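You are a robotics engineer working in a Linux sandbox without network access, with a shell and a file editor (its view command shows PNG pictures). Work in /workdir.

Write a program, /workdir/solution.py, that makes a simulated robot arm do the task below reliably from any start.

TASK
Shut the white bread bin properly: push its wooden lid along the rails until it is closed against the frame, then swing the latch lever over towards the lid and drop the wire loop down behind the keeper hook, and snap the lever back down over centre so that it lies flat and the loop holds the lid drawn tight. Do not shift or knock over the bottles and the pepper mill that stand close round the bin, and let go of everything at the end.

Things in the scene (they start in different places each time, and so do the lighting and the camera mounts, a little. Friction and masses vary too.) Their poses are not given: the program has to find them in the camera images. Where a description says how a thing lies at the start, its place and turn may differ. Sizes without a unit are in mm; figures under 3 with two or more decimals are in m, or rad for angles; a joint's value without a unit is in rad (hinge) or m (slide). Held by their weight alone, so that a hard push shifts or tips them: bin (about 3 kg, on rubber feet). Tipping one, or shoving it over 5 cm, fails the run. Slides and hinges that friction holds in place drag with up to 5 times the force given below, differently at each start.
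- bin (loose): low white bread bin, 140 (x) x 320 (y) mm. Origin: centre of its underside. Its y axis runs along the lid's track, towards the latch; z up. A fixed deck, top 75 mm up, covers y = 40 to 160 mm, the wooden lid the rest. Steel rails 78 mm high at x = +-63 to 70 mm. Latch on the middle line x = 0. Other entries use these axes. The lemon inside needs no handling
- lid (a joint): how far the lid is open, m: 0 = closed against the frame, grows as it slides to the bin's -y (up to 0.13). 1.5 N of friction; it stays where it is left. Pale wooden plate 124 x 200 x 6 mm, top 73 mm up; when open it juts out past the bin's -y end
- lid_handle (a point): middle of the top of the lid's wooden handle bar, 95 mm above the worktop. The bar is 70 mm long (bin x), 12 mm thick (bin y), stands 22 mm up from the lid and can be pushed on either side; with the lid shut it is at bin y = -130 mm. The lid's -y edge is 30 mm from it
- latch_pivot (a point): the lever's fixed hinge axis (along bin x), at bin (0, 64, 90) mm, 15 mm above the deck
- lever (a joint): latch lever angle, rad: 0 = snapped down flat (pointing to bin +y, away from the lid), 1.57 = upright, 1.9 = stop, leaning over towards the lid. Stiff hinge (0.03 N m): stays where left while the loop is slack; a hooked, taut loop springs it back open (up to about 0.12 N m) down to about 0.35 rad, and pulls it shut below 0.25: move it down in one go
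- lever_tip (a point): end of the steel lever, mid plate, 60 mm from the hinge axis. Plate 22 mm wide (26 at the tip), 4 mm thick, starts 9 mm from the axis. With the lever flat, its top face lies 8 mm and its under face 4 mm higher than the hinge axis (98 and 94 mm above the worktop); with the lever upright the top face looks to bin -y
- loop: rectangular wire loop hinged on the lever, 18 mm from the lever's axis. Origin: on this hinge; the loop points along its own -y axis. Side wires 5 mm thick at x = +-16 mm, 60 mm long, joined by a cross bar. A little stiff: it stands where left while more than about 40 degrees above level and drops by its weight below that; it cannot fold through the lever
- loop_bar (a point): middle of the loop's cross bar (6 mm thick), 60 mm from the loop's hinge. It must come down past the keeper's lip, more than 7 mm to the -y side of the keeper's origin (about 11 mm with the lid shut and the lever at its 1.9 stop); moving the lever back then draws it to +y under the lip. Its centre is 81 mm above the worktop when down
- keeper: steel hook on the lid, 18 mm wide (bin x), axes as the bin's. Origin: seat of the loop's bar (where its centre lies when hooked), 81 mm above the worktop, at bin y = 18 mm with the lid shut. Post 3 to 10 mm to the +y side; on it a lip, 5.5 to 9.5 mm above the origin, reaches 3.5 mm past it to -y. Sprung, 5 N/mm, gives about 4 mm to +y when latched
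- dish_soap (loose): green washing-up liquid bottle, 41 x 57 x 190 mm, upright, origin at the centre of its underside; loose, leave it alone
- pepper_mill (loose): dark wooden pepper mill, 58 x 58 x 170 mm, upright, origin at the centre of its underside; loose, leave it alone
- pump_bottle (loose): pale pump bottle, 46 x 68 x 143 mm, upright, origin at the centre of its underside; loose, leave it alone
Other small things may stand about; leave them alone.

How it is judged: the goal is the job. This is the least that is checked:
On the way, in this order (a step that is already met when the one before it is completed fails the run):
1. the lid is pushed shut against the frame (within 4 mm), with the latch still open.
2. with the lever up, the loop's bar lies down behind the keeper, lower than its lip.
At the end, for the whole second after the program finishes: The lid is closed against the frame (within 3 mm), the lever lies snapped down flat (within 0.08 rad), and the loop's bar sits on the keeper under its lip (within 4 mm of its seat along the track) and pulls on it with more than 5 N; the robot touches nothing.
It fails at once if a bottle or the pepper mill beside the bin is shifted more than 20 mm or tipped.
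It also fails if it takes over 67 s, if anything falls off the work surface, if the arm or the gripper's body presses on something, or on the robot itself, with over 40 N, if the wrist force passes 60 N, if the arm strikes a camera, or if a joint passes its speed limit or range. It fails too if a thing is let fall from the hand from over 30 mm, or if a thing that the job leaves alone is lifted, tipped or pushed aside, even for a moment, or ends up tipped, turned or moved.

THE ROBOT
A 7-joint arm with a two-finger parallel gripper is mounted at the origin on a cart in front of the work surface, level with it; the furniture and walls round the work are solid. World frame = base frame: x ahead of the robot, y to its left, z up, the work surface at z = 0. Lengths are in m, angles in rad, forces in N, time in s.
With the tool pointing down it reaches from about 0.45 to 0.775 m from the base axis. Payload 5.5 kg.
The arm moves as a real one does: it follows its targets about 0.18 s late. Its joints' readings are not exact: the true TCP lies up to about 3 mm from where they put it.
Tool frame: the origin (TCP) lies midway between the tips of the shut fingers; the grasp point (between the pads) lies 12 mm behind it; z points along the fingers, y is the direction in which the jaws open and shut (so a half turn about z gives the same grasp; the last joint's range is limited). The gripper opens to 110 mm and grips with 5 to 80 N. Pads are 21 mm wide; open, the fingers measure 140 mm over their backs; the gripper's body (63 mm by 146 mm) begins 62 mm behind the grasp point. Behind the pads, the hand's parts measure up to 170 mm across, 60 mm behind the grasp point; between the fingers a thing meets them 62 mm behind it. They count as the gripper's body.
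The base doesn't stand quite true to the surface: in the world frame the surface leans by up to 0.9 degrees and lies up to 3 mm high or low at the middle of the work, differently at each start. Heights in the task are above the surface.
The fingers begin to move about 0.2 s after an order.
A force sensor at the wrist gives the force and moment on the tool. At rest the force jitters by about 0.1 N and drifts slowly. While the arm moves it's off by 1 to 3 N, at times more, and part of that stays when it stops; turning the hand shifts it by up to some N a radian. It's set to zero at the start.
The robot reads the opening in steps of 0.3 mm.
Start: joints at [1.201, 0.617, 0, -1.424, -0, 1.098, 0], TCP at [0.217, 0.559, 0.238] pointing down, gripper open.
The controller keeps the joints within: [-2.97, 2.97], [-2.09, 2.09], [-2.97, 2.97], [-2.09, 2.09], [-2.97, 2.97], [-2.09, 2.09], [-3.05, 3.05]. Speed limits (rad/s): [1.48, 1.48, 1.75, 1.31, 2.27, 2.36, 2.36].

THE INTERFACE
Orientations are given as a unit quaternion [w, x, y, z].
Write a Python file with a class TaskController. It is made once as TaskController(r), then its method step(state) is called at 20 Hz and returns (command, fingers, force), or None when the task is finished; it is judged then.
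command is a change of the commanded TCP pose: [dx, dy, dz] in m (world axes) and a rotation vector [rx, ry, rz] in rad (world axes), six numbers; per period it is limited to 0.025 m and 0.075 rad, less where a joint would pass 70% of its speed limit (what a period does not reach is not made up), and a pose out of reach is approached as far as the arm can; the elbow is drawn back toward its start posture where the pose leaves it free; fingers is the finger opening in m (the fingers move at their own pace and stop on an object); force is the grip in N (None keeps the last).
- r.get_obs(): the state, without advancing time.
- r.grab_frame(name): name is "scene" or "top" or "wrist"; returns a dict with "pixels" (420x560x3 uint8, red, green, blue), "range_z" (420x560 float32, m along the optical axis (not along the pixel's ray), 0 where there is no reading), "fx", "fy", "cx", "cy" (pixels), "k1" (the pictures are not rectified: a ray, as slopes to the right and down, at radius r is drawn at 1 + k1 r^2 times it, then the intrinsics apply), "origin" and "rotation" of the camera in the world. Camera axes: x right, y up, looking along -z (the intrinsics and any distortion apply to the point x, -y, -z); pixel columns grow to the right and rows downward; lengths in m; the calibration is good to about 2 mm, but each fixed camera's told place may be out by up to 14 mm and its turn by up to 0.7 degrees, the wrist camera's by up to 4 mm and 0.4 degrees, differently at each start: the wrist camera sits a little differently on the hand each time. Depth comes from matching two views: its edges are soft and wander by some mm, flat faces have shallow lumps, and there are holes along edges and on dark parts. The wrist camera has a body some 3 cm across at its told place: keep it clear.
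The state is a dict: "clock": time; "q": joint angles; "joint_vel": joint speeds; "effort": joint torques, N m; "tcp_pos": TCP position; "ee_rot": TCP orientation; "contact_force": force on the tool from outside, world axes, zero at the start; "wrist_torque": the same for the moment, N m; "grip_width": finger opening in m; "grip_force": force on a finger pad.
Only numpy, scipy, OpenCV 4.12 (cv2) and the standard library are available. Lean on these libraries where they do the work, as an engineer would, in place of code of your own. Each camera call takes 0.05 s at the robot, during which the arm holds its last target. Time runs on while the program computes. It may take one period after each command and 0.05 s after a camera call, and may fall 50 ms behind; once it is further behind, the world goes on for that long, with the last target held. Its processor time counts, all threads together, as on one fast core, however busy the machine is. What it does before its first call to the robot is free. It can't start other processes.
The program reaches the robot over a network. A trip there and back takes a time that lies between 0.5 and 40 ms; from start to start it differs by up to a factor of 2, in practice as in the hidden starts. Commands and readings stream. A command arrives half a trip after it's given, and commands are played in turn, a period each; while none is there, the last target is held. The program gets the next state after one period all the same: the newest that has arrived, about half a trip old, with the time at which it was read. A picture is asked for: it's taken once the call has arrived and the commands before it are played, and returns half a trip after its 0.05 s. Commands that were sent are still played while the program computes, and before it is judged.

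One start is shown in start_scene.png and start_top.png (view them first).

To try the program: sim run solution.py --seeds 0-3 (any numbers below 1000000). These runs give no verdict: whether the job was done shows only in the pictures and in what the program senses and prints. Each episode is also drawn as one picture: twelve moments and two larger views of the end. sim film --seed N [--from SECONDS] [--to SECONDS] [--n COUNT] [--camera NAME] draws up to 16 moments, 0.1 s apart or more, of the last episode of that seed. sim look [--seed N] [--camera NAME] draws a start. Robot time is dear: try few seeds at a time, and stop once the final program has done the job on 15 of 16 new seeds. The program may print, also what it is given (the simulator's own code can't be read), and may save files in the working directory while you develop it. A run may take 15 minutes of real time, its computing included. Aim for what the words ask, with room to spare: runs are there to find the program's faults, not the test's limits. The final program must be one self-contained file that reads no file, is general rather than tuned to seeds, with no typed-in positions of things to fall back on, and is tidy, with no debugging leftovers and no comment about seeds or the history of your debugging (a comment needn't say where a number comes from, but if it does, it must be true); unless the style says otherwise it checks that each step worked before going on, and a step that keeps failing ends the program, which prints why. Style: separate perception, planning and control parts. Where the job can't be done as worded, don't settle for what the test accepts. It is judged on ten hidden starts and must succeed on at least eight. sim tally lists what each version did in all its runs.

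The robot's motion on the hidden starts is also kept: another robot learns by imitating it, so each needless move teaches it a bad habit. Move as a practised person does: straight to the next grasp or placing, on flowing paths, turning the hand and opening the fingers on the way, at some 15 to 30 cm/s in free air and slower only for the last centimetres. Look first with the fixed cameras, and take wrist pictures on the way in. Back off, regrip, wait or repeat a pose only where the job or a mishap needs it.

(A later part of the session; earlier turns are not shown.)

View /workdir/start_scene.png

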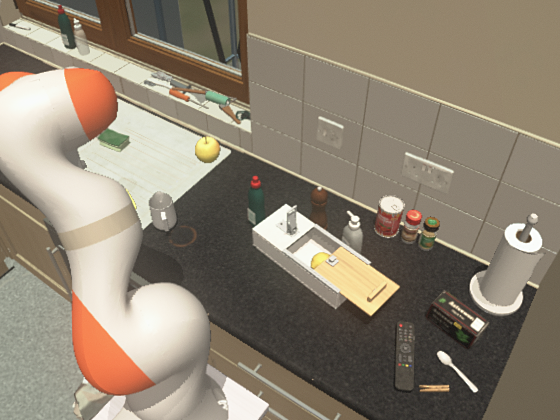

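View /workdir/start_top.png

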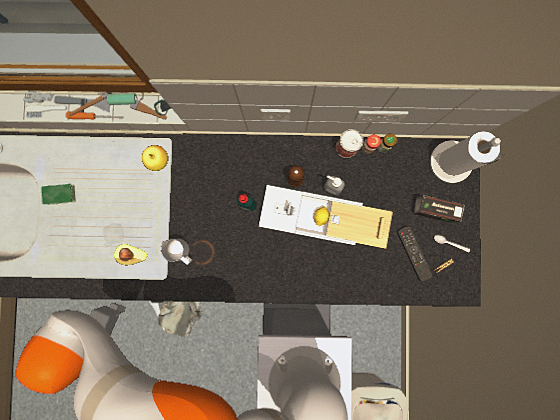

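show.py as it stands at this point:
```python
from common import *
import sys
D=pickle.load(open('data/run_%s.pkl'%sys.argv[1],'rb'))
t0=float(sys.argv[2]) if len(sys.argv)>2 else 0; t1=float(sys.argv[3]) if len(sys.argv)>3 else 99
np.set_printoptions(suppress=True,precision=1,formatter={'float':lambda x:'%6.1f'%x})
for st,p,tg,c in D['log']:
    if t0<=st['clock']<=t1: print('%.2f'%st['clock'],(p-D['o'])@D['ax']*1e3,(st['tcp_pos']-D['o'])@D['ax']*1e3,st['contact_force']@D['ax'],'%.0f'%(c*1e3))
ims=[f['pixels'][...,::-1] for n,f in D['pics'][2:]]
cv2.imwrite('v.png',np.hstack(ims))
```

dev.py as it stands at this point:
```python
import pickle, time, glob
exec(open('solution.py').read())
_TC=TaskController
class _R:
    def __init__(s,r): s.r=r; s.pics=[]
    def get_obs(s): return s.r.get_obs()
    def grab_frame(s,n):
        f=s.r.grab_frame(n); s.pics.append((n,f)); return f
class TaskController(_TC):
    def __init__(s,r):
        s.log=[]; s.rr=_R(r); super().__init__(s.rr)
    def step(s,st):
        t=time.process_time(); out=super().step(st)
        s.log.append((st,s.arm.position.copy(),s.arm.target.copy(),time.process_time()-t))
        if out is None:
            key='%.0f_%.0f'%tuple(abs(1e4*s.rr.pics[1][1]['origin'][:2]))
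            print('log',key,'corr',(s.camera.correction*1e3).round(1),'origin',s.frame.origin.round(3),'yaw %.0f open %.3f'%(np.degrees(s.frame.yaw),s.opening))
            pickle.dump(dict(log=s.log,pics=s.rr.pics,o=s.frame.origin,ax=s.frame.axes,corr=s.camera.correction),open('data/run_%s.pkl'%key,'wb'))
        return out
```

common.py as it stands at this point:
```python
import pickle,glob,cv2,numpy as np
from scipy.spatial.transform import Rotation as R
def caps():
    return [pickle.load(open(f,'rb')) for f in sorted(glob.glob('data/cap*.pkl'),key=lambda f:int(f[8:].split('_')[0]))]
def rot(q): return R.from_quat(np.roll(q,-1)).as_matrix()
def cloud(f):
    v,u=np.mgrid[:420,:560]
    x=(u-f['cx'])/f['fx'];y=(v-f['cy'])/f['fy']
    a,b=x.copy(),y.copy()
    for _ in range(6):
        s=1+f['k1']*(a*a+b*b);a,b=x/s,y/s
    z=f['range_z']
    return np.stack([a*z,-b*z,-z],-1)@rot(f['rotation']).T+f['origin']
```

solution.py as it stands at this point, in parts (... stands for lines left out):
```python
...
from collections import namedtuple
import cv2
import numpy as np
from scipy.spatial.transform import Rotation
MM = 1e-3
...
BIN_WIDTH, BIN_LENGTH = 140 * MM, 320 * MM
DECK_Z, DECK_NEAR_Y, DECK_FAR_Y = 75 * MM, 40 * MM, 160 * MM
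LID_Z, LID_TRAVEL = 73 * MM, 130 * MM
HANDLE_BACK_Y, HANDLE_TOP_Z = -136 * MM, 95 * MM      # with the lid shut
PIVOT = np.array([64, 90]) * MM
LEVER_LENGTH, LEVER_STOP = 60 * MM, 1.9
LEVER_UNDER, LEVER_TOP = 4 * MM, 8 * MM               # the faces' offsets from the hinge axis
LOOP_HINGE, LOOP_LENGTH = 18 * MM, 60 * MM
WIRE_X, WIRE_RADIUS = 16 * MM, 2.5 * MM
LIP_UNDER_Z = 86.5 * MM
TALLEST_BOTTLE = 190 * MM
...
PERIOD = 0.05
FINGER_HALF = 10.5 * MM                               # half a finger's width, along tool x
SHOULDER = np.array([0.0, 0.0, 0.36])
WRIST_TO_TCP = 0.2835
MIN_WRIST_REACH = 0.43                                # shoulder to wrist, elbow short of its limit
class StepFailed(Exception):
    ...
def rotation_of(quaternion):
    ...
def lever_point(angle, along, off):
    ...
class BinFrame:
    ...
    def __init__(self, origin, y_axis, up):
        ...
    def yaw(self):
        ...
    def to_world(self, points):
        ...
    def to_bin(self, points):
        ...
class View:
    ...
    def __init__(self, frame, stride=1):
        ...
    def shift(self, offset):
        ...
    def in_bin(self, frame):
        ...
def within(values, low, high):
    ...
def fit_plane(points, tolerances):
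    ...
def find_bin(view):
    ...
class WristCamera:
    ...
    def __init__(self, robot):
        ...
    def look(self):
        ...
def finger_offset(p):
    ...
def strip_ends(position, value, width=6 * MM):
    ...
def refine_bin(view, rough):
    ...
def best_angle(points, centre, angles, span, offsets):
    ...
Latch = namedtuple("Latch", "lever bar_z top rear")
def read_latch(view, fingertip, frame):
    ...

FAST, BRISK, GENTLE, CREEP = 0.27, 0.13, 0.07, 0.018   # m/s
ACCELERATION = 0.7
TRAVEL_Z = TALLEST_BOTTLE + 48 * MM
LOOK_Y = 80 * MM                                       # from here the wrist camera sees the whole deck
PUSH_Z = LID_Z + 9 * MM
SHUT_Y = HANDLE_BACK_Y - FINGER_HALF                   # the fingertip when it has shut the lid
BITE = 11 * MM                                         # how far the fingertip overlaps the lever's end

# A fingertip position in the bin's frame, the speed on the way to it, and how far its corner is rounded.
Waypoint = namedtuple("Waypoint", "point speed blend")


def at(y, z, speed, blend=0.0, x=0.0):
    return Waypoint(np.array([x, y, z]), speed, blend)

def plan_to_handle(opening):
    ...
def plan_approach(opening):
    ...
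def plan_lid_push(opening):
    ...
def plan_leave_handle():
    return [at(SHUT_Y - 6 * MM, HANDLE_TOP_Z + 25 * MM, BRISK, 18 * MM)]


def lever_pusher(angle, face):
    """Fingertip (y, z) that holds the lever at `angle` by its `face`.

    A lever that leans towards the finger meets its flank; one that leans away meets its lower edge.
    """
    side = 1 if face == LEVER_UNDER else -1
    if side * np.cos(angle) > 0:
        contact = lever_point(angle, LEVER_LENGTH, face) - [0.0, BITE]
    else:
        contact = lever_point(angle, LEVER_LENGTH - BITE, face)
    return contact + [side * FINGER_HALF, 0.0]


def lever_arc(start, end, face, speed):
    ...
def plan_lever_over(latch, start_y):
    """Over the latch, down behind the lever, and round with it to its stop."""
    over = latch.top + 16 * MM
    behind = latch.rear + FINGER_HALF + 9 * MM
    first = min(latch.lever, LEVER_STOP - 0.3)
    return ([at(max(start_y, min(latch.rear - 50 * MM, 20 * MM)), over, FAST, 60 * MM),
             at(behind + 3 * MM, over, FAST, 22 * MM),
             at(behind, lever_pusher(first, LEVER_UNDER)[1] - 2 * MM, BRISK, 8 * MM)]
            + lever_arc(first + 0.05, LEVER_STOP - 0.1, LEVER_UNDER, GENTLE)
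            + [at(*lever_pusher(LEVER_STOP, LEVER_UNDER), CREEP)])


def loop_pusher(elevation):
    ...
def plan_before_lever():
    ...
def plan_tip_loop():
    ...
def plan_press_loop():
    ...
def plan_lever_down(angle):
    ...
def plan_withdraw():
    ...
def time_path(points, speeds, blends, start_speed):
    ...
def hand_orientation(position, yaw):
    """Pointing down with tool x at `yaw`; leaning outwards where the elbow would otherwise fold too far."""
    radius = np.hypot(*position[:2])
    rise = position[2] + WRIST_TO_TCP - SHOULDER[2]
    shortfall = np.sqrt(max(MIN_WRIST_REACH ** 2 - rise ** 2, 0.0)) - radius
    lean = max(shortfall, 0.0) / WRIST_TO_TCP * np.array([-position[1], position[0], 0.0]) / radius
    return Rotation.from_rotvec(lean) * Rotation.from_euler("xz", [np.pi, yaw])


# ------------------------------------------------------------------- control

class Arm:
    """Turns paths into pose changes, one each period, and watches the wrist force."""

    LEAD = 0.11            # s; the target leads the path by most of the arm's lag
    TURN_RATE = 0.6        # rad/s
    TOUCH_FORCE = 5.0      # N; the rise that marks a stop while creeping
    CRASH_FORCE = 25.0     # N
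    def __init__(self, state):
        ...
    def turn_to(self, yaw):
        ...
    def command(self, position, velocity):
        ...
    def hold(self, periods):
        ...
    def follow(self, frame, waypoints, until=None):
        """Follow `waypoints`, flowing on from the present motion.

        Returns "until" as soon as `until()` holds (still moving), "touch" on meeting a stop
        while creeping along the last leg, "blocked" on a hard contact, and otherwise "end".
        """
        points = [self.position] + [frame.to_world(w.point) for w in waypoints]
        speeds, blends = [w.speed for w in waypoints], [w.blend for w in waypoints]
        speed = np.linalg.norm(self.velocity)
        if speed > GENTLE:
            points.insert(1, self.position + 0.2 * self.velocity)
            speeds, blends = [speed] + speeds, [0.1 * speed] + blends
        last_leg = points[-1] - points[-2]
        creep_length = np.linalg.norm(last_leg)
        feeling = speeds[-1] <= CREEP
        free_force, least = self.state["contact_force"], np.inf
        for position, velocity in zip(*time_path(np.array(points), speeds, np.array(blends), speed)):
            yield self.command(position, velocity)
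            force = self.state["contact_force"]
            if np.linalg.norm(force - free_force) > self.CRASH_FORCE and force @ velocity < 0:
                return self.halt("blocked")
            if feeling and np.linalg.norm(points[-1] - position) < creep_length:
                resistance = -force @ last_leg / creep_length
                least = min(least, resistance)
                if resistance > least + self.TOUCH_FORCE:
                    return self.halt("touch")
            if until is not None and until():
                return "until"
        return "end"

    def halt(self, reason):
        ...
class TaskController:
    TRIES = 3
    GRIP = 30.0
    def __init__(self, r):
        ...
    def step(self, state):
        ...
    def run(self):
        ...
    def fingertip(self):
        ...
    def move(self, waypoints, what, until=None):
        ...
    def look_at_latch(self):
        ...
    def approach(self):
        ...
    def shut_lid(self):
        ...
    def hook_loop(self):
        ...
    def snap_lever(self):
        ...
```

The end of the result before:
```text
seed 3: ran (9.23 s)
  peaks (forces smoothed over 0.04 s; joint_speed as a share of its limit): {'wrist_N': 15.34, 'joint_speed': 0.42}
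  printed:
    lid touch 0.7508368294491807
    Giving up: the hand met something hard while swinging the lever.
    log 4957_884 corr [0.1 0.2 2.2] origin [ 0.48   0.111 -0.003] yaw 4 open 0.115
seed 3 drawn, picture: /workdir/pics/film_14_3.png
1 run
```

```bash
cd /workdir; python3 show.py 4957_884 1.5
```

```text
1.51 [ -80.3  159.2  241.9] [ -93.8  190.2  242.0] [  -0.8   -0.7   -1.2] 0
1.56 [ -74.6  147.0  241.8] [ -88.1  178.0  242.0] [  -0.6   -0.9   -1.0] 0
1.61 [ -68.8  134.8  241.8] [ -82.4  165.8  241.9] [  -0.9   -0.6    1.0] 0
1.66 [ -63.1  122.6  241.7] [ -76.6  153.6  241.9] [  -0.5    0.7    0.2] 0
1.71 [ -57.4  110.3  241.6] [ -70.9  141.4  241.8] [   0.6   -0.3    0.4] 0
1.76 [ -52.0   98.0  241.3] [ -65.3  129.2  241.7] [   0.2   -0.6    0.5] 0
1.81 [ -46.9   85.5  240.7] [ -59.6  117.0  241.7] [   0.3   -0.6   -0.8] 0
1.86 [ -42.2   72.9  239.7] [ -54.0  104.7  241.5] [   0.2   -1.0    0.1] 0
1.91 [ -37.9   60.2  238.3] [ -48.7   92.3  241.0] [   0.2   -0.6   -0.6] 0
1.96 [ -34.1   47.3  236.5] [ -43.7   79.8  240.2] [   1.1   -1.3   -0.2] 0
2.01 [ -30.4   34.5  234.6] [ -39.2   67.1  239.1] [  -0.1    0.9   -0.1] 47
2.12 [ -26.8   21.6  232.6] [ -30.8   38.9  235.3] [   0.6   -3.8   -0.2] 0
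2.17 [ -23.5    8.7  230.4] [ -28.5   30.2  234.0] [  -0.9    0.9   -0.9] 0
2.23 [ -20.9   -4.2  227.5] [ -26.1   21.4  232.6] [  -0.2    1.4    0.2] 0
2.27 [ -18.9  -17.0  223.9] [ -23.5   11.3  230.9] [   0.8    1.3   -0.1] 0
2.33 [ -17.7  -29.8  219.7] [ -20.9    0.2  228.6] [   1.1    0.7    0.4] 0
2.38 [ -16.8  -42.5  215.2] [ -18.7  -11.7  225.6] [   0.2    0.6    0.9] 0
2.42 [ -16.0  -55.2  210.8] [ -17.2  -23.9  221.9] [   0.3   -0.8    1.1] 0
2.48 [ -15.1  -67.9  206.3] [ -16.1  -36.4  217.6] [   0.1   -0.3    0.0] 0
2.52 [ -14.2  -80.6  201.8] [ -15.3  -48.9  213.2] [  -1.0   -0.2    0.2] 0
2.58 [ -13.3  -93.4  197.4] [ -14.5  -61.4  208.7] [  -0.5   -0.1   -1.2] 0
2.62 [ -12.4 -106.1  192.9] [ -13.7  -74.1  204.2] [   0.7   -0.2   -1.7] 0
2.67 [ -11.5 -118.8  188.4] [ -12.8  -86.7  199.7] [   0.2    0.5   -1.8] 0
2.73 [ -10.7 -131.5  184.0] [ -12.0  -99.4  195.3] [   0.7   -0.1   -0.5] 0
2.77 [  -9.8 -144.2  179.5] [ -11.1 -112.1  190.8] [   0.5   -0.6   -0.1] 0
2.83 [  -8.9 -156.9  175.0] [ -10.2 -124.8  186.3] [  -0.1    0.6    0.0] 0
2.88 [  -8.0 -169.6  170.6] [  -9.4 -137.4  181.9] [  -0.2   -0.9   -1.0] 0
2.92 [  -7.1 -182.3  166.1] [  -8.5 -150.1  177.4] [  -0.4   -0.1   -1.0] 0
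2.98 [  -6.3 -195.0  161.6] [  -7.6 -162.8  173.0] [  -0.1   -0.5   -0.9] 0
3.02 [  -5.4 -207.7  157.2] [  -6.7 -175.5  168.5] [  -0.2   -0.5   -0.5] 0
3.08 [  -4.5 -220.4  152.7] [  -5.8 -188.2  164.1] [  -2.0   -0.6   -0.1] 0
3.12 [  -3.6 -233.1  148.2] [  -4.9 -201.0  159.6] [  -1.5    0.7   -1.0] 0
3.17 [  -2.8 -245.4  143.9] [  -4.1 -213.7  155.2] [  -0.3    1.2   -1.0] 0
3.23 [  -2.0 -255.9  140.2] [  -3.2 -226.3  150.7] [  -0.4   -1.1   -0.4] 0
3.27 [  -1.4 -264.8  137.0] [  -2.4 -238.7  146.4] [   0.1   -0.0   -1.0] 0
3.33 [  -0.9 -271.7  133.2] [  -1.7 -250.3  142.3] [   0.0   -2.1   -0.3] 0
3.38 [  -0.5 -276.5  128.6] [  -1.1 -260.3  138.6] [  -0.5   -1.9   -0.8] 0
3.42 [  -0.3 -279.7  123.1] [  -0.7 -268.5  135.0] [  -0.9   -1.6    0.5] 0
3.48 [  -0.1 -281.3  116.7] [  -0.3 -274.6  130.9] [   0.0   -1.5    0.9] 0
3.52 [  -0.0 -281.4  109.4] [  -0.1 -278.8  126.0] [  -0.3   -1.3    0.4] 0
3.58 [  -0.0 -280.4  102.8] [   0.1 -281.3  120.2] [  -0.8   -1.0    1.0] 0
3.62 [  -0.0 -279.4   96.4] [   0.2 -282.2  113.6] [  -0.2   -1.9   -0.2] 0
3.67 [   0.0 -278.3   90.3] [   0.2 -281.9  106.6] [  -0.6   -0.8   -0.7] 0
3.73 [  -0.0 -276.5   86.0] [   0.2 -280.7   99.9] [   0.1    0.2   -0.3] 0
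3.77 [  -0.0 -273.6   83.4] [   0.2 -279.3   93.6] [   0.2   -0.3   -0.7] 0
3.83 [   0.0 -269.7   82.1] [   0.1 -277.7   88.4] [   0.3   -0.6   -1.7] 0
3.88 [   0.0 -266.1   82.0] [  -0.1 -275.3   84.5] [  -0.4   -0.8   -2.1] 0
3.92 [   0.0 -262.6   82.0] [  -0.1 -272.1   82.3] [   0.3   -0.3   -1.2] 0
3.98 [   0.0 -259.1   82.0] [  -0.1 -268.4   81.5] [  -0.2   -0.3   -0.7] 0
4.03 [  -0.0 -255.2   82.0] [  -0.0 -264.6   81.4] [   0.2   -0.3   -0.7] 0
4.08 [  -0.0 -249.6   82.0] [   0.0 -261.3   81.6] [  -1.1   -7.9   -4.7] 0
4.12 [  -0.0 -243.1   82.0] [   0.0 -257.6   81.7] [   0.8   -8.4   -8.4] 0
4.17 [  -0.0 -236.6   82.0] [   0.0 -253.0   81.7] [   1.4   -8.7   -9.0] 0
4.22 [   0.0 -230.1   82.0] [   0.0 -247.3   81.8] [   1.4   -8.7   -8.6] 0
4.28 [  -0.0 -223.6   82.0] [   0.1 -240.9   81.8] [   1.5   -7.9   -8.9] 0
4.33 [   0.0 -217.1   82.0] [   0.1 -234.2   81.8] [   1.1   -8.1   -9.4] 0
4.38 [  -0.0 -210.6   82.0] [   0.2 -227.6   81.9] [   1.2   -8.0   -8.6] 0
4.42 [   0.0 -204.1   82.0] [   0.2 -221.1   81.9] [   1.4   -7.4   -8.3] 0
4.47 [  -0.0 -197.6   82.0] [   0.2 -214.5   81.9] [   1.7   -7.2   -8.2] 0
4.53 [  -0.0 -191.1   82.0] [   0.2 -208.0   81.9] [   1.8   -7.3   -8.2] 0
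4.58 [  -0.0 -184.6   82.0] [   0.3 -201.5   81.9] [   2.1   -7.4   -8.1] 0
4.62 [   0.0 -178.1   82.0] [   0.3 -195.0   81.9] [   2.1   -7.1   -8.1] 0
4.67 [   0.0 -171.6   82.0] [   0.3 -188.5   81.9] [   2.9   -7.6   -8.0] 0
4.72 [   0.0 -165.1   82.0] [   0.4 -182.0   81.9] [   3.3   -7.2   -8.3] 0
4.78 [   0.0 -159.3   82.0] [   0.4 -175.5   81.9] [   3.0   -7.7   -8.6] 0
4.83 [  -0.0 -155.2   82.0] [   0.4 -169.0   82.0] [   3.4   -6.7   -7.6] 0
4.88 [  -0.0 -153.0   82.0] [   0.4 -162.9   82.0] [   4.3   -5.8   -8.0] 0
4.92 [   0.0 -151.9   82.0] [   0.4 -157.8   82.0] [   4.5   -5.8   -7.4] 0
4.97 [  -0.0 -151.0   82.0] [   0.5 -154.3   82.0] [   4.4   -5.2   -6.1] 1
5.03 [  -0.0 -150.1   82.0] [   0.5 -152.3   82.0] [   5.3   -6.1   -5.6] 0
5.08 [  -0.0 -149.2   82.0] [   0.5 -151.3   82.0] [   5.9   -7.1   -5.9] 0
5.12 [  -0.0 -148.3   82.0] [   0.5 -150.6   82.1] [   5.9   -7.2   -5.9] 0
5.17 [  -0.0 -147.4   82.0] [   0.5 -149.8   82.1] [   5.3   -7.3   -5.4] 0
5.22 [  -0.0 -146.5   82.0] [   0.5 -149.1   82.1] [   5.4   -7.4   -5.4] 0
5.28 [  -0.0 -145.6   82.0] [   0.5 -148.2   82.1] [   5.5   -6.9   -5.8] 0
5.33 [  -0.0 -144.7   82.0] [   0.5 -147.4   82.1] [   5.7   -7.1   -5.3] 0
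5.38 [   0.0 -143.8   82.0] [   0.5 -146.5   82.1] [   5.7   -7.1   -5.5] 0
5.42 [   0.4 -145.9   83.1] [   0.5 -145.7   82.1] [   2.8  -13.2   -4.4] 1
5.47 [   0.4 -146.4   85.8] [   0.3 -145.1   82.0] [   1.8  -13.8   -3.4] 0
5.53 [   0.4 -147.2   90.3] [   0.1 -144.6   82.4] [   1.3   -7.1  -10.3] 0
5.58 [   0.3 -148.3   96.3] [  -0.0 -144.8   84.0] [   0.1    0.7   -1.9] 0
5.62 [   0.2 -149.4  102.7] [   0.0 -145.6   87.5] [   0.1    0.2   -2.0] 0
5.67 [   0.1 -149.7  109.4] [   0.1 -146.9   92.5] [  -0.1    0.1   -1.0] 0
5.72 [   0.1 -148.4  114.9] [   0.2 -148.2   98.7] [  -0.5   -0.1    0.2] 0
5.78 [   0.0 -145.6  119.3] [   0.2 -149.1  105.3] [   0.3   -1.5   -0.2] 0
5.83 [   0.0 -141.1  122.9] [   0.3 -148.9  111.5] [   0.3   -1.7    0.2] 0
5.88 [  -0.0 -134.5  125.7] [   0.3 -147.2  116.9] [  -0.6   -0.8    0.2] 0
5.92 [  -0.0 -125.9  128.4] [   0.3 -143.7  121.2] [  -1.1   -0.9    0.2] 0
5.97 [  -0.0 -115.7  131.7] [   0.3 -138.4  124.6] [   0.2   -1.5    0.1] 0
6.03 [  -0.0 -103.8  135.4] [   0.3 -131.0  127.4] [  -0.9   -1.9   -0.9] 0
6.08 [  -0.0  -91.0  139.5] [   0.3 -121.7  130.3] [  -0.1   -2.1   -0.8] 0
6.12 [  -0.0  -78.1  143.6] [   0.4 -110.7  133.6] [  -0.2   -2.7   -1.3] 0
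6.17 [   0.0  -65.2  147.6] [   0.6  -98.4  137.4] [  -0.7   -1.8   -0.7] 0
6.22 [   0.0  -52.4  151.7] [   0.7  -85.4  141.4] [  -1.3   -0.1   -0.9] 0
6.28 [   0.0  -39.5  155.8] [   0.8  -72.3  145.5] [  -0.3    0.7   -0.7] 0
6.33 [  -0.0  -26.6  159.8] [   0.8  -59.3  149.5] [  -1.0    0.2   -0.5] 0
6.38 [   0.0  -13.6  163.4] [   0.8  -46.3  153.6] [  -0.2    0.6   -1.4] 0
6.42 [   0.0   -0.5  166.6] [   0.8  -33.3  157.7] [   0.3   -0.4   -0.9] 0
6.47 [   0.0   12.8  169.2] [   0.9  -20.4  161.5] [  -0.3   -0.8    0.2] 0
6.53 [  -0.0   26.1  171.3] [   0.9   -7.3  164.9] [  -1.4   -0.2   -0.6] 0
6.58 [  -0.0   39.5  172.9] [   0.9    5.9  167.9] [  -0.3    0.0    0.6] 0
6.62 [   0.0   52.9  174.0] [   0.9   19.1  170.3] [   0.3    1.0    0.8] 0
6.67 [  -0.0   66.4  174.5] [   0.9   32.5  172.2] [  -0.1    0.9    0.1] 0
6.72 [  -0.0   79.8  174.6] [   0.9   45.9  173.6] [   0.5    0.4   -0.3] 0
6.78 [   0.0   91.7  174.6] [   0.9   59.3  174.4] [   0.7    0.6    0.2] 0
6.83 [  -0.0  101.9  174.6] [   0.9   72.6  174.8] [  -0.4    0.2   -0.7] 0
6.88 [   0.0  110.3  174.5] [   0.8   85.3  174.9] [  -0.4    1.1   -0.8] 0
6.92 [  -0.0  116.9  173.0] [   0.7   96.7  174.8] [   0.0    1.5   -0.3] 0
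6.97 [   0.0  121.6  170.3] [   0.6  106.3  174.6] [   0.2    1.9    0.1] 0
7.03 [   0.0  124.9  166.5] [   0.5  114.0  173.8] [   0.5    0.8    0.4] 0
7.08 [   0.0  126.9  161.1] [   0.4  119.8  171.9] [  -0.1    1.0    1.1] 0
7.12 [  -0.0  127.5  154.3] [   0.3  123.9  168.7] [   0.4    1.0   -0.1] 0
7.17 [   0.0  127.2  147.8] [   0.3  126.6  164.2] [  -0.6    0.9    0.7] 0
7.22 [   0.0  126.8  141.3] [   0.3  128.0  158.4] [   0.6    1.1    0.2] 0
7.28 [   0.0  126.4  134.8] [   0.2  128.1  151.8] [  -0.3    0.5   -0.7] 0
7.33 [   0.0  126.1  129.2] [   0.2  127.7  145.0] [  -0.5   -0.5   -0.1] 0
7.38 [   0.0  125.4  125.4] [   0.2  127.1  138.4] [  -0.3   -0.2   -0.5] 0
7.42 [  -0.0  123.6  123.5] [   0.1  126.6  132.3] [  -0.1    0.5   -1.7] 0
7.47 [   0.0  120.5  123.3] [   0.0  125.9  127.5] [   0.4    0.6   -1.8] 0
7.53 [   0.0  117.1  124.2] [  -0.1  124.6  124.3] [   0.3    0.7   -2.5] 0
7.58 [  -0.0  113.8  125.4] [  -0.2  122.3  122.9] [  -0.0    0.6   -2.1] 0
7.62 [   0.0  110.7  127.0] [  -0.1  119.2  123.1] [  -0.0    1.2   -0.9] 0
7.67 [   0.0  107.8  128.9] [  -0.1  115.9  124.2] [  -1.3    5.7    3.7] 1
7.72 [   0.1  113.1  125.9] [   0.1  113.1  125.9] [  -3.3   12.0   11.9] 0
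7.78 [   0.1  113.1  125.9] [   0.1  110.2  127.8] [  -3.0    7.5    7.9] 0
7.83 [   0.1  113.1  125.9] [   0.3  107.9  129.1] [  -1.9    0.9    6.8] 0
7.88 [   0.1  113.1  125.9] [   0.3  108.6  128.7] [  -0.1   -1.2    0.2] 0
7.92 [   0.1  113.1  125.9] [   0.2  109.9  127.8] [  -0.4    0.0   -0.3] 0
```

```bash
cd /workdir; python3 - <<'E'
s=open('solution.py').read()
s=s.replace('free_force, least = self.state["contact_force"], np.inf','least = np.inf')
s=s.replace('np.linalg.norm(force - free_force) > self.CRASH_FORCE','np.linalg.norm(force) > self.CRASH_FORCE').replace("CRASH_FORCE = 25.0","CRASH_FORCE = 30.0")
s=s.replace('''    if side * np.cos(angle) > 0:
        contact = lever_point(angle, LEVER_LENGTH, face) - [0.0, BITE]
''','''    lean = side * (np.pi / 2 - angle)
    if lean > 0:
        contact = lever_point(angle, LEVER_LENGTH, face) - [0.0, BITE + lean * WIPE]
''')
s=s.replace('''one that leans away meets its lower edge.
''','''one that leans away meets its lower edge.
    The flank wipes upwards on the lever's end, so that friction lifts the lever instead of jamming it.
''')
s=s.replace('''overlaps the lever's end
''','''overlaps the lever's end
WIPE = 10 * MM                                         # more overlap, per radian of the lever's lean
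''')
a=s.index('    over = latch.top + 16');b=s.index("            + [at(*lever_pusher(LEVER_STOP, LEVER_UNDER), CREEP)])")
s=s[:a]+'''    over = latch.top + 16 * MM
    first = min(latch.lever, LEVER_STOP - 0.3)
    meet_y, meet_z = lever_pusher(first, LEVER_UNDER)
    behind = latch.rear + FINGER_HALF + 8 * MM
    run_up_z = max(meet_z - (behind - meet_y) / np.tan(min(first, np.pi / 2)) - 4 * MM, DECK_Z + 12 * MM)
    return ([at(max(start_y, min(latch.rear - 50 * MM, 20 * MM)), over, FAST, 60 * MM),
             at(behind + 3 * MM, over, FAST, 22 * MM),
             at(behind, run_up_z, BRISK, 5 * MM)]
            + lever_arc(first, LEVER_STOP - 0.1, LEVER_UNDER, GENTLE)
'''+s[b:]
open('solution.py','w').write(s)
E
sim run dev.py --seeds 3; python3 show.py 4957_884 7
```

```text
seed 3: ran (14.24 s)
  peaks (forces smoothed over 0.04 s; joint_speed as a share of its limit): {'wrist_N': 32.4, 'joint_speed': 0.42}
  printed:
    lid touch 0.7508368294491807
    lever touch
    Latch(lever=np.float64(1.869999999999999), bar_z=np.float64(0.08559248133503486), top=np.float64(0.14608375875710397), rear=np.float64(0.04751579943527801))
    snap touch [8.47332445e-02 1.02062014e+02 9.82770450e+01]
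    Latch(lever=np.float64(-0.01000000000000005), bar_z=np.float64(0.08094821257172588), top=np.float64(0.1722123420959486), rear=np.float64(0.12519327655669885))
    The bin is shut and latched.
    log 4957_884 corr [0.1 0.2 2.2] origin [ 0.48   0.111 -0.003] yaw 4 open 0.115
seed 3 drawn, picture: /workdir/pics/film_15_3.png
1 run
7.03 [  -0.0  124.2  166.0] [   0.5  113.5  173.7] [   0.5    0.8    0.5] 0
7.08 [   0.0  126.2  160.6] [   0.4  119.3  171.7] [  -0.1    1.0    1.2] 0
7.12 [  -0.0  126.8  153.7] [   0.3  123.3  168.4] [   0.4    1.0   -0.1] 1
7.17 [   0.0  126.6  147.2] [   0.3  126.0  163.7] [  -0.6    0.9    0.8] 0
7.22 [  -0.0  126.3  140.7] [   0.3  127.3  157.8] [   0.6    1.1    0.1] 0
7.28 [  -0.0  126.0  134.2] [   0.2  127.5  151.1] [  -0.3    0.4   -0.7] 0
7.33 [  -0.0  125.8  127.7] [   0.2  127.1  144.4] [  -0.5   -0.5   -0.2] 0
7.38 [   0.0  125.5  121.2] [   0.2  126.6  137.7] [  -0.3   -0.2   -0.3] 0
7.42 [   0.0  125.2  114.7] [   0.2  126.2  131.1] [  -0.1    0.4   -0.7] 0
7.47 [  -0.0  125.0  109.3] [   0.2  125.8  124.6] [   0.5    0.1   -0.2] 0
7.53 [  -0.0  124.8  105.6] [   0.2  125.5  118.1] [   0.6   -0.3   -1.1] 0
7.58 [   0.0  124.2  103.8] [   0.1  125.2  112.2] [   0.1   -0.4   -1.6] 0
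7.62 [   0.0  123.0  104.2] [   0.0  124.9  107.5] [   0.1    0.3   -2.0] 0
7.67 [   0.0  121.1  106.5] [  -0.1  124.5  104.5] [  -0.2    0.1   -1.9] 0
7.72 [  -0.0  119.1  109.4] [  -0.2  123.6  103.5] [  -0.2    0.2   -2.2] 0
7.78 [  -0.0  117.1  112.3] [  -0.2  122.2  104.6] [  -0.6   -0.0   -2.1] 0
7.83 [   0.0  115.0  115.1] [  -0.1  120.3  107.0] [  -0.4   -0.4   -0.8] 0
7.88 [   0.0  112.7  117.7] [  -0.0  118.3  110.1] [  -0.2   -0.2   -0.2] 0
7.92 [   0.0  110.2  120.1] [   0.0  116.2  113.1] [  -0.6    1.5   -1.3] 0
7.97 [  -0.0  107.6  122.5] [   0.0  114.1  116.0] [  -0.5    1.9   -1.9] 0
8.03 [   0.0  104.9  124.7] [   0.0  111.7  118.7] [  -0.6    1.7   -1.1] 0
8.07 [  -0.0  102.1  126.8] [   0.0  109.1  121.2] [  -0.0    1.3   -1.6] 0
8.12 [  -0.0   99.2  128.8] [   0.0  106.5  123.5] [  -0.4    1.2   -1.4] 0
8.18 [  -0.0   96.2  130.5] [   0.0  103.7  125.7] [  -0.1    0.9   -2.2] 1
8.22 [  -0.0   93.1  132.2] [   0.0  100.9  127.8] [  -0.5    1.7   -1.9] 0
8.28 [  -0.0   90.0  133.7] [   0.0   97.9  129.6] [  -0.6    2.1   -1.6] 1
8.32 [  -0.0   86.7  135.0] [   0.0   94.9  131.4] [  -0.2    1.3   -1.5] 0
8.38 [   0.0   83.4  136.2] [   0.0   91.7  133.0] [  -0.2    1.2   -1.5] 0
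8.43 [  -0.0   80.1  137.1] [   0.0   88.5  134.4] [  -0.4    0.9   -1.8] 0
8.47 [   0.0   76.6  137.9] [   0.0   85.2  135.6] [  -0.3    1.6   -1.6] 0
8.53 [  -0.0   73.2  138.4] [   0.0   81.9  136.7] [  -0.0    1.6   -2.2] 0
8.57 [  -0.0   69.7  138.5] [   0.0   78.5  137.5] [   0.4    1.8   -2.1] 0
8.62 [  -0.0   66.2  138.3] [   0.0   75.1  138.2] [  -0.2    2.0   -1.8] 0
8.68 [   0.0   62.7  137.6] [   0.1   71.6  138.5] [  -0.2    2.4   -2.0] 0
8.72 [   0.0   59.8  136.8] [   0.1   68.1  138.4] [  -0.1    2.5   -1.9] 0
8.78 [  -0.0   58.0  136.3] [   0.1   64.7  138.0] [  -0.6    2.6   -2.0] 0
8.82 [  -0.0   57.0  135.9] [   0.1   61.6  137.4] [  -0.7    2.0   -2.1] 0
8.88 [  -0.0   56.2  135.6] [   0.1   59.1  136.7] [  -0.3    1.2   -2.0] 0
8.93 [  -0.0   55.5  135.3] [   0.0   57.4  136.1] [   0.1    1.5   -1.7] 0
8.97 [   0.0   56.4  136.8] [   0.0   56.5  135.7] [   0.5    6.2    0.1] 0
9.03 [   0.0   56.3  139.5] [   0.1   56.1  135.5] [  -0.9   11.9    5.1] 1
9.07 [   0.0   56.2  144.1] [   0.1   56.0  135.8] [  -0.0   13.7   -5.4] 0
9.12 [   0.0   55.9  149.3] [  -0.1   56.1  137.4] [   0.0    3.7   -4.1] 0
9.18 [   0.0   54.5  152.8] [  -0.1   55.8  140.9] [   0.0   -0.6   -1.4] 0
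9.22 [   0.0   51.9  154.8] [  -0.0   55.5  145.6] [  -0.3    0.4   -0.6] 0
9.28 [  -0.0   47.6  155.5] [   0.1   55.0  150.1] [  -0.8    0.7    0.6] 0
9.32 [  -0.0   41.5  155.5] [   0.2   53.2  153.4] [  -0.7    0.8    0.8] 0
9.38 [   0.0   35.0  155.5] [   0.2   50.0  155.2] [  -1.0    1.8    0.7] 0
9.43 [  -0.0   28.7  155.2] [   0.2   45.1  155.8] [  -0.8    1.3    0.3] 0
9.47 [   0.0   23.3  153.6] [   0.2   39.0  155.8] [  -0.5   -0.1    0.2] 0
9.53 [   0.0   19.2  151.0] [   0.2   32.6  155.5] [  -0.3   -0.6    0.8] 0
9.57 [   0.0   16.3  148.0] [   0.2   26.5  154.6] [  -0.1   -1.4    1.1] 0
9.62 [   0.0   14.2  144.9] [   0.3   21.4  152.7] [  -0.4   -1.3    1.0] 0
9.68 [   0.0   12.4  141.9] [   0.2   17.6  150.0] [  -0.4   -1.5    0.4] 0
9.72 [   0.0   10.7  138.9] [   0.2   14.9  146.9] [   0.0   -1.1   -0.1] 0
9.78 [   0.0    8.9  135.9] [   0.1   12.9  143.7] [  -0.4   -0.2   -0.1] 0
9.82 [  -0.0    7.8  133.0] [   0.1   11.2  140.6] [  -0.2   -0.2   -0.4] 0
9.88 [  -0.0    8.6  131.2] [   0.1    9.6  137.5] [  -0.1   -0.4   -0.4] 0
9.93 [   0.0   11.3  130.4] [   0.0    8.4  134.6] [   0.2   -1.1   -0.3] 0
9.97 [   0.0   14.8  130.2] [  -0.0    8.2  132.2] [  -0.3   -1.7   -1.4] 0
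10.03 [   0.0   18.1  130.0] [  -0.0    9.5  130.7] [  -0.3   -1.1   -1.3] 0
10.07 [   0.0   20.0  129.9] [  -0.0   12.3  130.0] [   0.2   -0.2   -1.2] 0
10.12 [   0.0   20.5  129.9] [  -0.0   15.7  129.8] [  -0.5    0.7   -0.7] 0
10.18 [   0.0   20.5  129.9] [   0.0   18.6  129.7] [  -0.4    0.9   -0.3] 0
10.22 [   0.0   20.5  129.9] [   0.0   20.2  129.8] [  -0.1    0.8   -0.4] 0
10.28 [   0.0   21.6  129.9] [   0.0   20.7  129.8] [  -0.2   -0.3   -0.6] 54
10.38 [   0.0   24.3  129.9] [   0.0   20.6  129.9] [  -0.4   -0.5   -0.6] 0
10.43 [   0.0   27.7  130.7] [   0.0   20.9  129.9] [  -0.8   -1.8   -0.7] 0
10.48 [  -0.0   30.8  132.4] [   0.0   22.5  130.0] [  -0.8   -1.6   -0.8] 0
10.53 [  -0.0   33.8  134.1] [   0.0   25.3  130.4] [  -0.2   -0.5   -0.8] 1
10.58 [   0.0   37.0  135.6] [  -0.0   28.6  131.4] [   0.1   -1.5   -2.1] 0
10.63 [   0.0   40.2  137.0] [  -0.0   31.9  133.0] [  -0.3   -2.1   -2.7] 0
10.68 [   0.0   43.5  138.1] [   0.0   35.1  134.6] [  -0.5   -2.1   -2.5] 0
10.73 [   0.0   46.9  138.9] [   0.0   38.3  136.1] [   0.4   -1.9   -2.5] 0
10.78 [  -0.0   50.4  139.4] [   0.0   41.6  137.4] [  -0.6   -1.6   -2.2] 0
10.83 [  -0.0   53.9  139.5] [   0.0   45.0  138.4] [  -0.7   -1.4   -1.8] 0
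10.88 [   0.0   57.4  139.4] [   0.0   48.4  139.1] [  -0.1   -2.2   -2.4] 0
10.93 [   0.0   60.9  139.0] [   0.1   51.9  139.5] [   0.1   -2.6   -0.9] 0
10.98 [  -0.0   64.3  138.3] [   0.1   55.4  139.5] [   0.1   -2.9    0.7] 0
11.03 [   0.0   67.7  137.4] [   0.1   58.9  139.3] [  -0.3   -2.5    2.4] 0
11.08 [   0.0   71.0  136.3] [   0.2   62.4  138.8] [  -0.1   -1.6    2.8] 0
11.13 [  -0.0   74.2  135.0] [   0.2   65.8  138.1] [   0.3   -1.7    3.2] 0
11.18 [  -0.0   77.4  133.4] [   0.2   69.2  137.1] [   0.6   -0.8    3.7] 0
11.23 [   0.0   80.4  131.6] [   0.2   72.5  135.9] [  -0.2   -1.4    5.5] 0
11.28 [   0.0   83.2  129.6] [   0.3   75.7  134.5] [  -0.1   -1.3    5.3] 0
11.33 [   0.0   86.0  127.4] [   0.3   78.8  132.8] [  -0.1   -0.7    6.4] 0
11.38 [   0.0   88.5  125.0] [   0.3   81.8  130.9] [   0.4   -0.2    7.1] 1
11.43 [  -0.0   90.9  122.4] [   0.3   84.7  128.8] [   0.2    0.3    6.6] 0
11.48 [   0.0   93.1  119.7] [   0.3   87.3  126.5] [  -0.4    0.8    5.7] 0
11.53 [   0.0   95.1  116.9] [   0.3   89.9  124.1] [   0.1    1.5    6.2] 0
11.58 [   0.0   96.9  113.8] [   0.3   92.2  121.4] [   0.5    1.7    5.7] 0
11.63 [   0.0   98.5  110.7] [   0.3   94.3  118.6] [   0.6    1.3    5.0] 0
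11.68 [  -0.0   99.8  107.5] [   0.3   96.2  115.7] [   0.8    1.7    3.7] 0
11.73 [  -0.0  100.8  104.5] [   0.3   97.9  112.6] [   0.9    1.8    2.6] 0
11.78 [   0.0  101.3  102.3] [   0.3   99.4  109.4] [   0.4    1.6    2.1] 0
11.83 [  -0.0  101.6  100.8] [   0.2  100.5  106.3] [   0.8    1.4    0.8] 0
11.88 [  -0.0  101.7   99.7] [   0.2  101.3  103.6] [   1.4    1.2    0.6] 0
11.93 [  -0.0  101.8   98.8] [   0.1  101.7  101.6] [   1.1    1.3    0.3] 0
11.98 [  -0.0  101.9   97.9] [   0.1  101.9  100.1] [   0.5    1.1    0.0] 0
12.03 [   0.0  102.0   97.0] [   0.0  102.0   99.1] [   0.1    0.9    0.3] 0
12.08 [   0.1  102.1   99.3] [   0.1  102.1   98.3] [  -1.9    0.1   14.1] 0
12.13 [   0.1  102.1  102.1] [   0.2  102.2   97.7] [  -6.0   -1.9   34.4] 0
12.18 [   0.1  102.2  106.6] [   0.2  102.2   97.8] [  -5.8   -2.8   26.6] 0
12.23 [   0.0  102.3  112.8] [   0.0  102.1   99.4] [  -0.7   -0.4   -2.4] 0
12.28 [   0.0  101.3  120.6] [  -0.1  102.1  103.0] [  -0.6    0.1   -1.6] 0
12.33 [   0.0   98.5  128.5] [  -0.1  102.1  108.5] [  -0.1   -0.3   -1.7] 0
12.38 [  -0.0   94.1  136.2] [   0.0  101.6  115.5] [  -0.3    1.6   -1.6] 0
12.43 [  -0.0   88.5  144.9] [   0.1  100.0  123.5] [  -0.4    1.8   -1.0] 0
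12.48 [  -0.0   82.3  154.5] [   0.2   96.8  131.7] [   0.1    1.4   -0.9] 0
12.53 [  -0.0   76.9  163.0] [   0.3   92.0  140.1] [  -0.2    0.2   -0.5] 0
12.58 [  -0.0   72.4  169.9] [   0.3   86.2  149.2] [  -0.2    0.4   -1.4] 0
12.63 [   0.0   68.9  175.4] [   0.5   80.3  158.2] [   0.4   -1.0    0.7] 0
12.68 [   0.0   66.3  179.4] [   0.5   75.0  166.2] [   0.2   -0.3    1.4] 0
12.73 [  -0.0   64.7  181.9] [   0.5   70.8  172.7] [   0.3   -0.4    0.8] 0
12.78 [  -0.0   64.1  182.9] [   0.4   67.5  177.7] [  -0.4   -0.7    1.2] 0
12.83 [  -0.0   64.0  183.0] [   0.4   65.3  181.0] [  -0.5   -1.1    0.9] 0
12.88 [  -0.0   64.0  183.0] [   0.3   64.1  182.9] [  -0.1   -0.6    0.5] 32
```

```bash
cd /workdir; cp v.png v1.png; sim film --seed 3 --from 8.8 --to 13 --n 16 --camera wrist
```

View /workdir/v1.png

```text
picture: /workdir/pics/part_0_3.png
```

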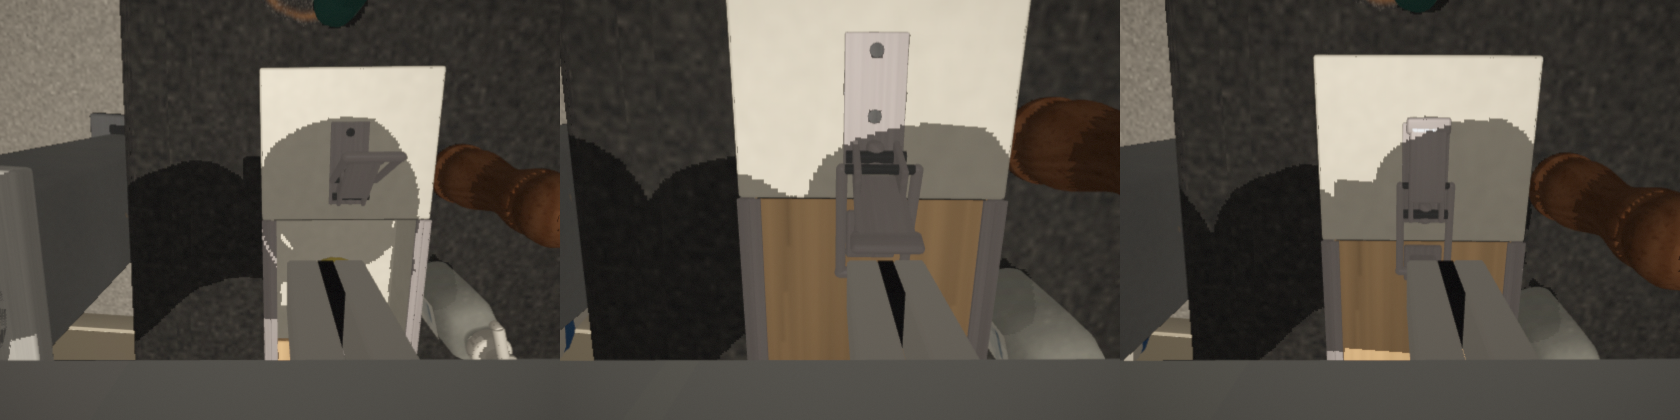

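```bash
cd /workdir; cat > side.py <<'E'
from common import *
import sys, solution as S
def plot(a,b,c,ra,rb,s=5):
    W,H=int((ra[1]-ra[0])*s),int((rb[1]-rb[0])*s)
    im=np.full((H,W,3),255,np.uint8)
    for t in range(-400,400,10):
        col=(220,220,220) if t%50 else (160,160,255)
        cv2.line(im,(int((t-ra[0])*s),0),(int((t-ra[0])*s),H),col);cv2.line(im,(0,int((rb[1]-t)*s)),(W,int((rb[1]-t)*s)),col)
    i=((rb[1]-b)*s).astype(int);j=((a-ra[0])*s).astype(int);k=(i>=0)&(i<H-1)&(j>=0)&(j<W-1)
    for di in(0,1):
        for dj in (0,1): im[i[k]+di,j[k]+dj]=c[k]
    return im
rows=[]
for key in sys.argv[1:]:
    D=pickle.load(open('data/run_%s.pkl'%key,'rb'));ims=[]
    w0=D['pics'][0][1];turn=rot(D['log'][0][0]['ee_rot']).T@rot(w0['rotation'])
    for n,f in [D['pics'][i] for i in (2,3,-1)]:
        tool=rot(f['rotation'])@turn.T
        p=((cloud(f)+tool@D['corr'])[f['range_z']>0]-D['o'])@D['ax']*1e3
        a=abs(p[:,0]);k=(a<8)|(abs(a-16)<1.5);p=p[k];c=np.where((abs(p[:,:1])<10),[[0,0,0]],np.where(p[:,:1]<0,[[255,0,0]],[[0,160,0]]))
        ims.append(plot(p[:,1],p[:,2],c,(-5,130),(70,175)))
    rows.append(np.hstack(ims))
cv2.imwrite('v.png',np.vstack(rows))
E
python3 side.py 4957_884
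```

View /workdir/v.png

View /workdir/pics/part_0_3.png

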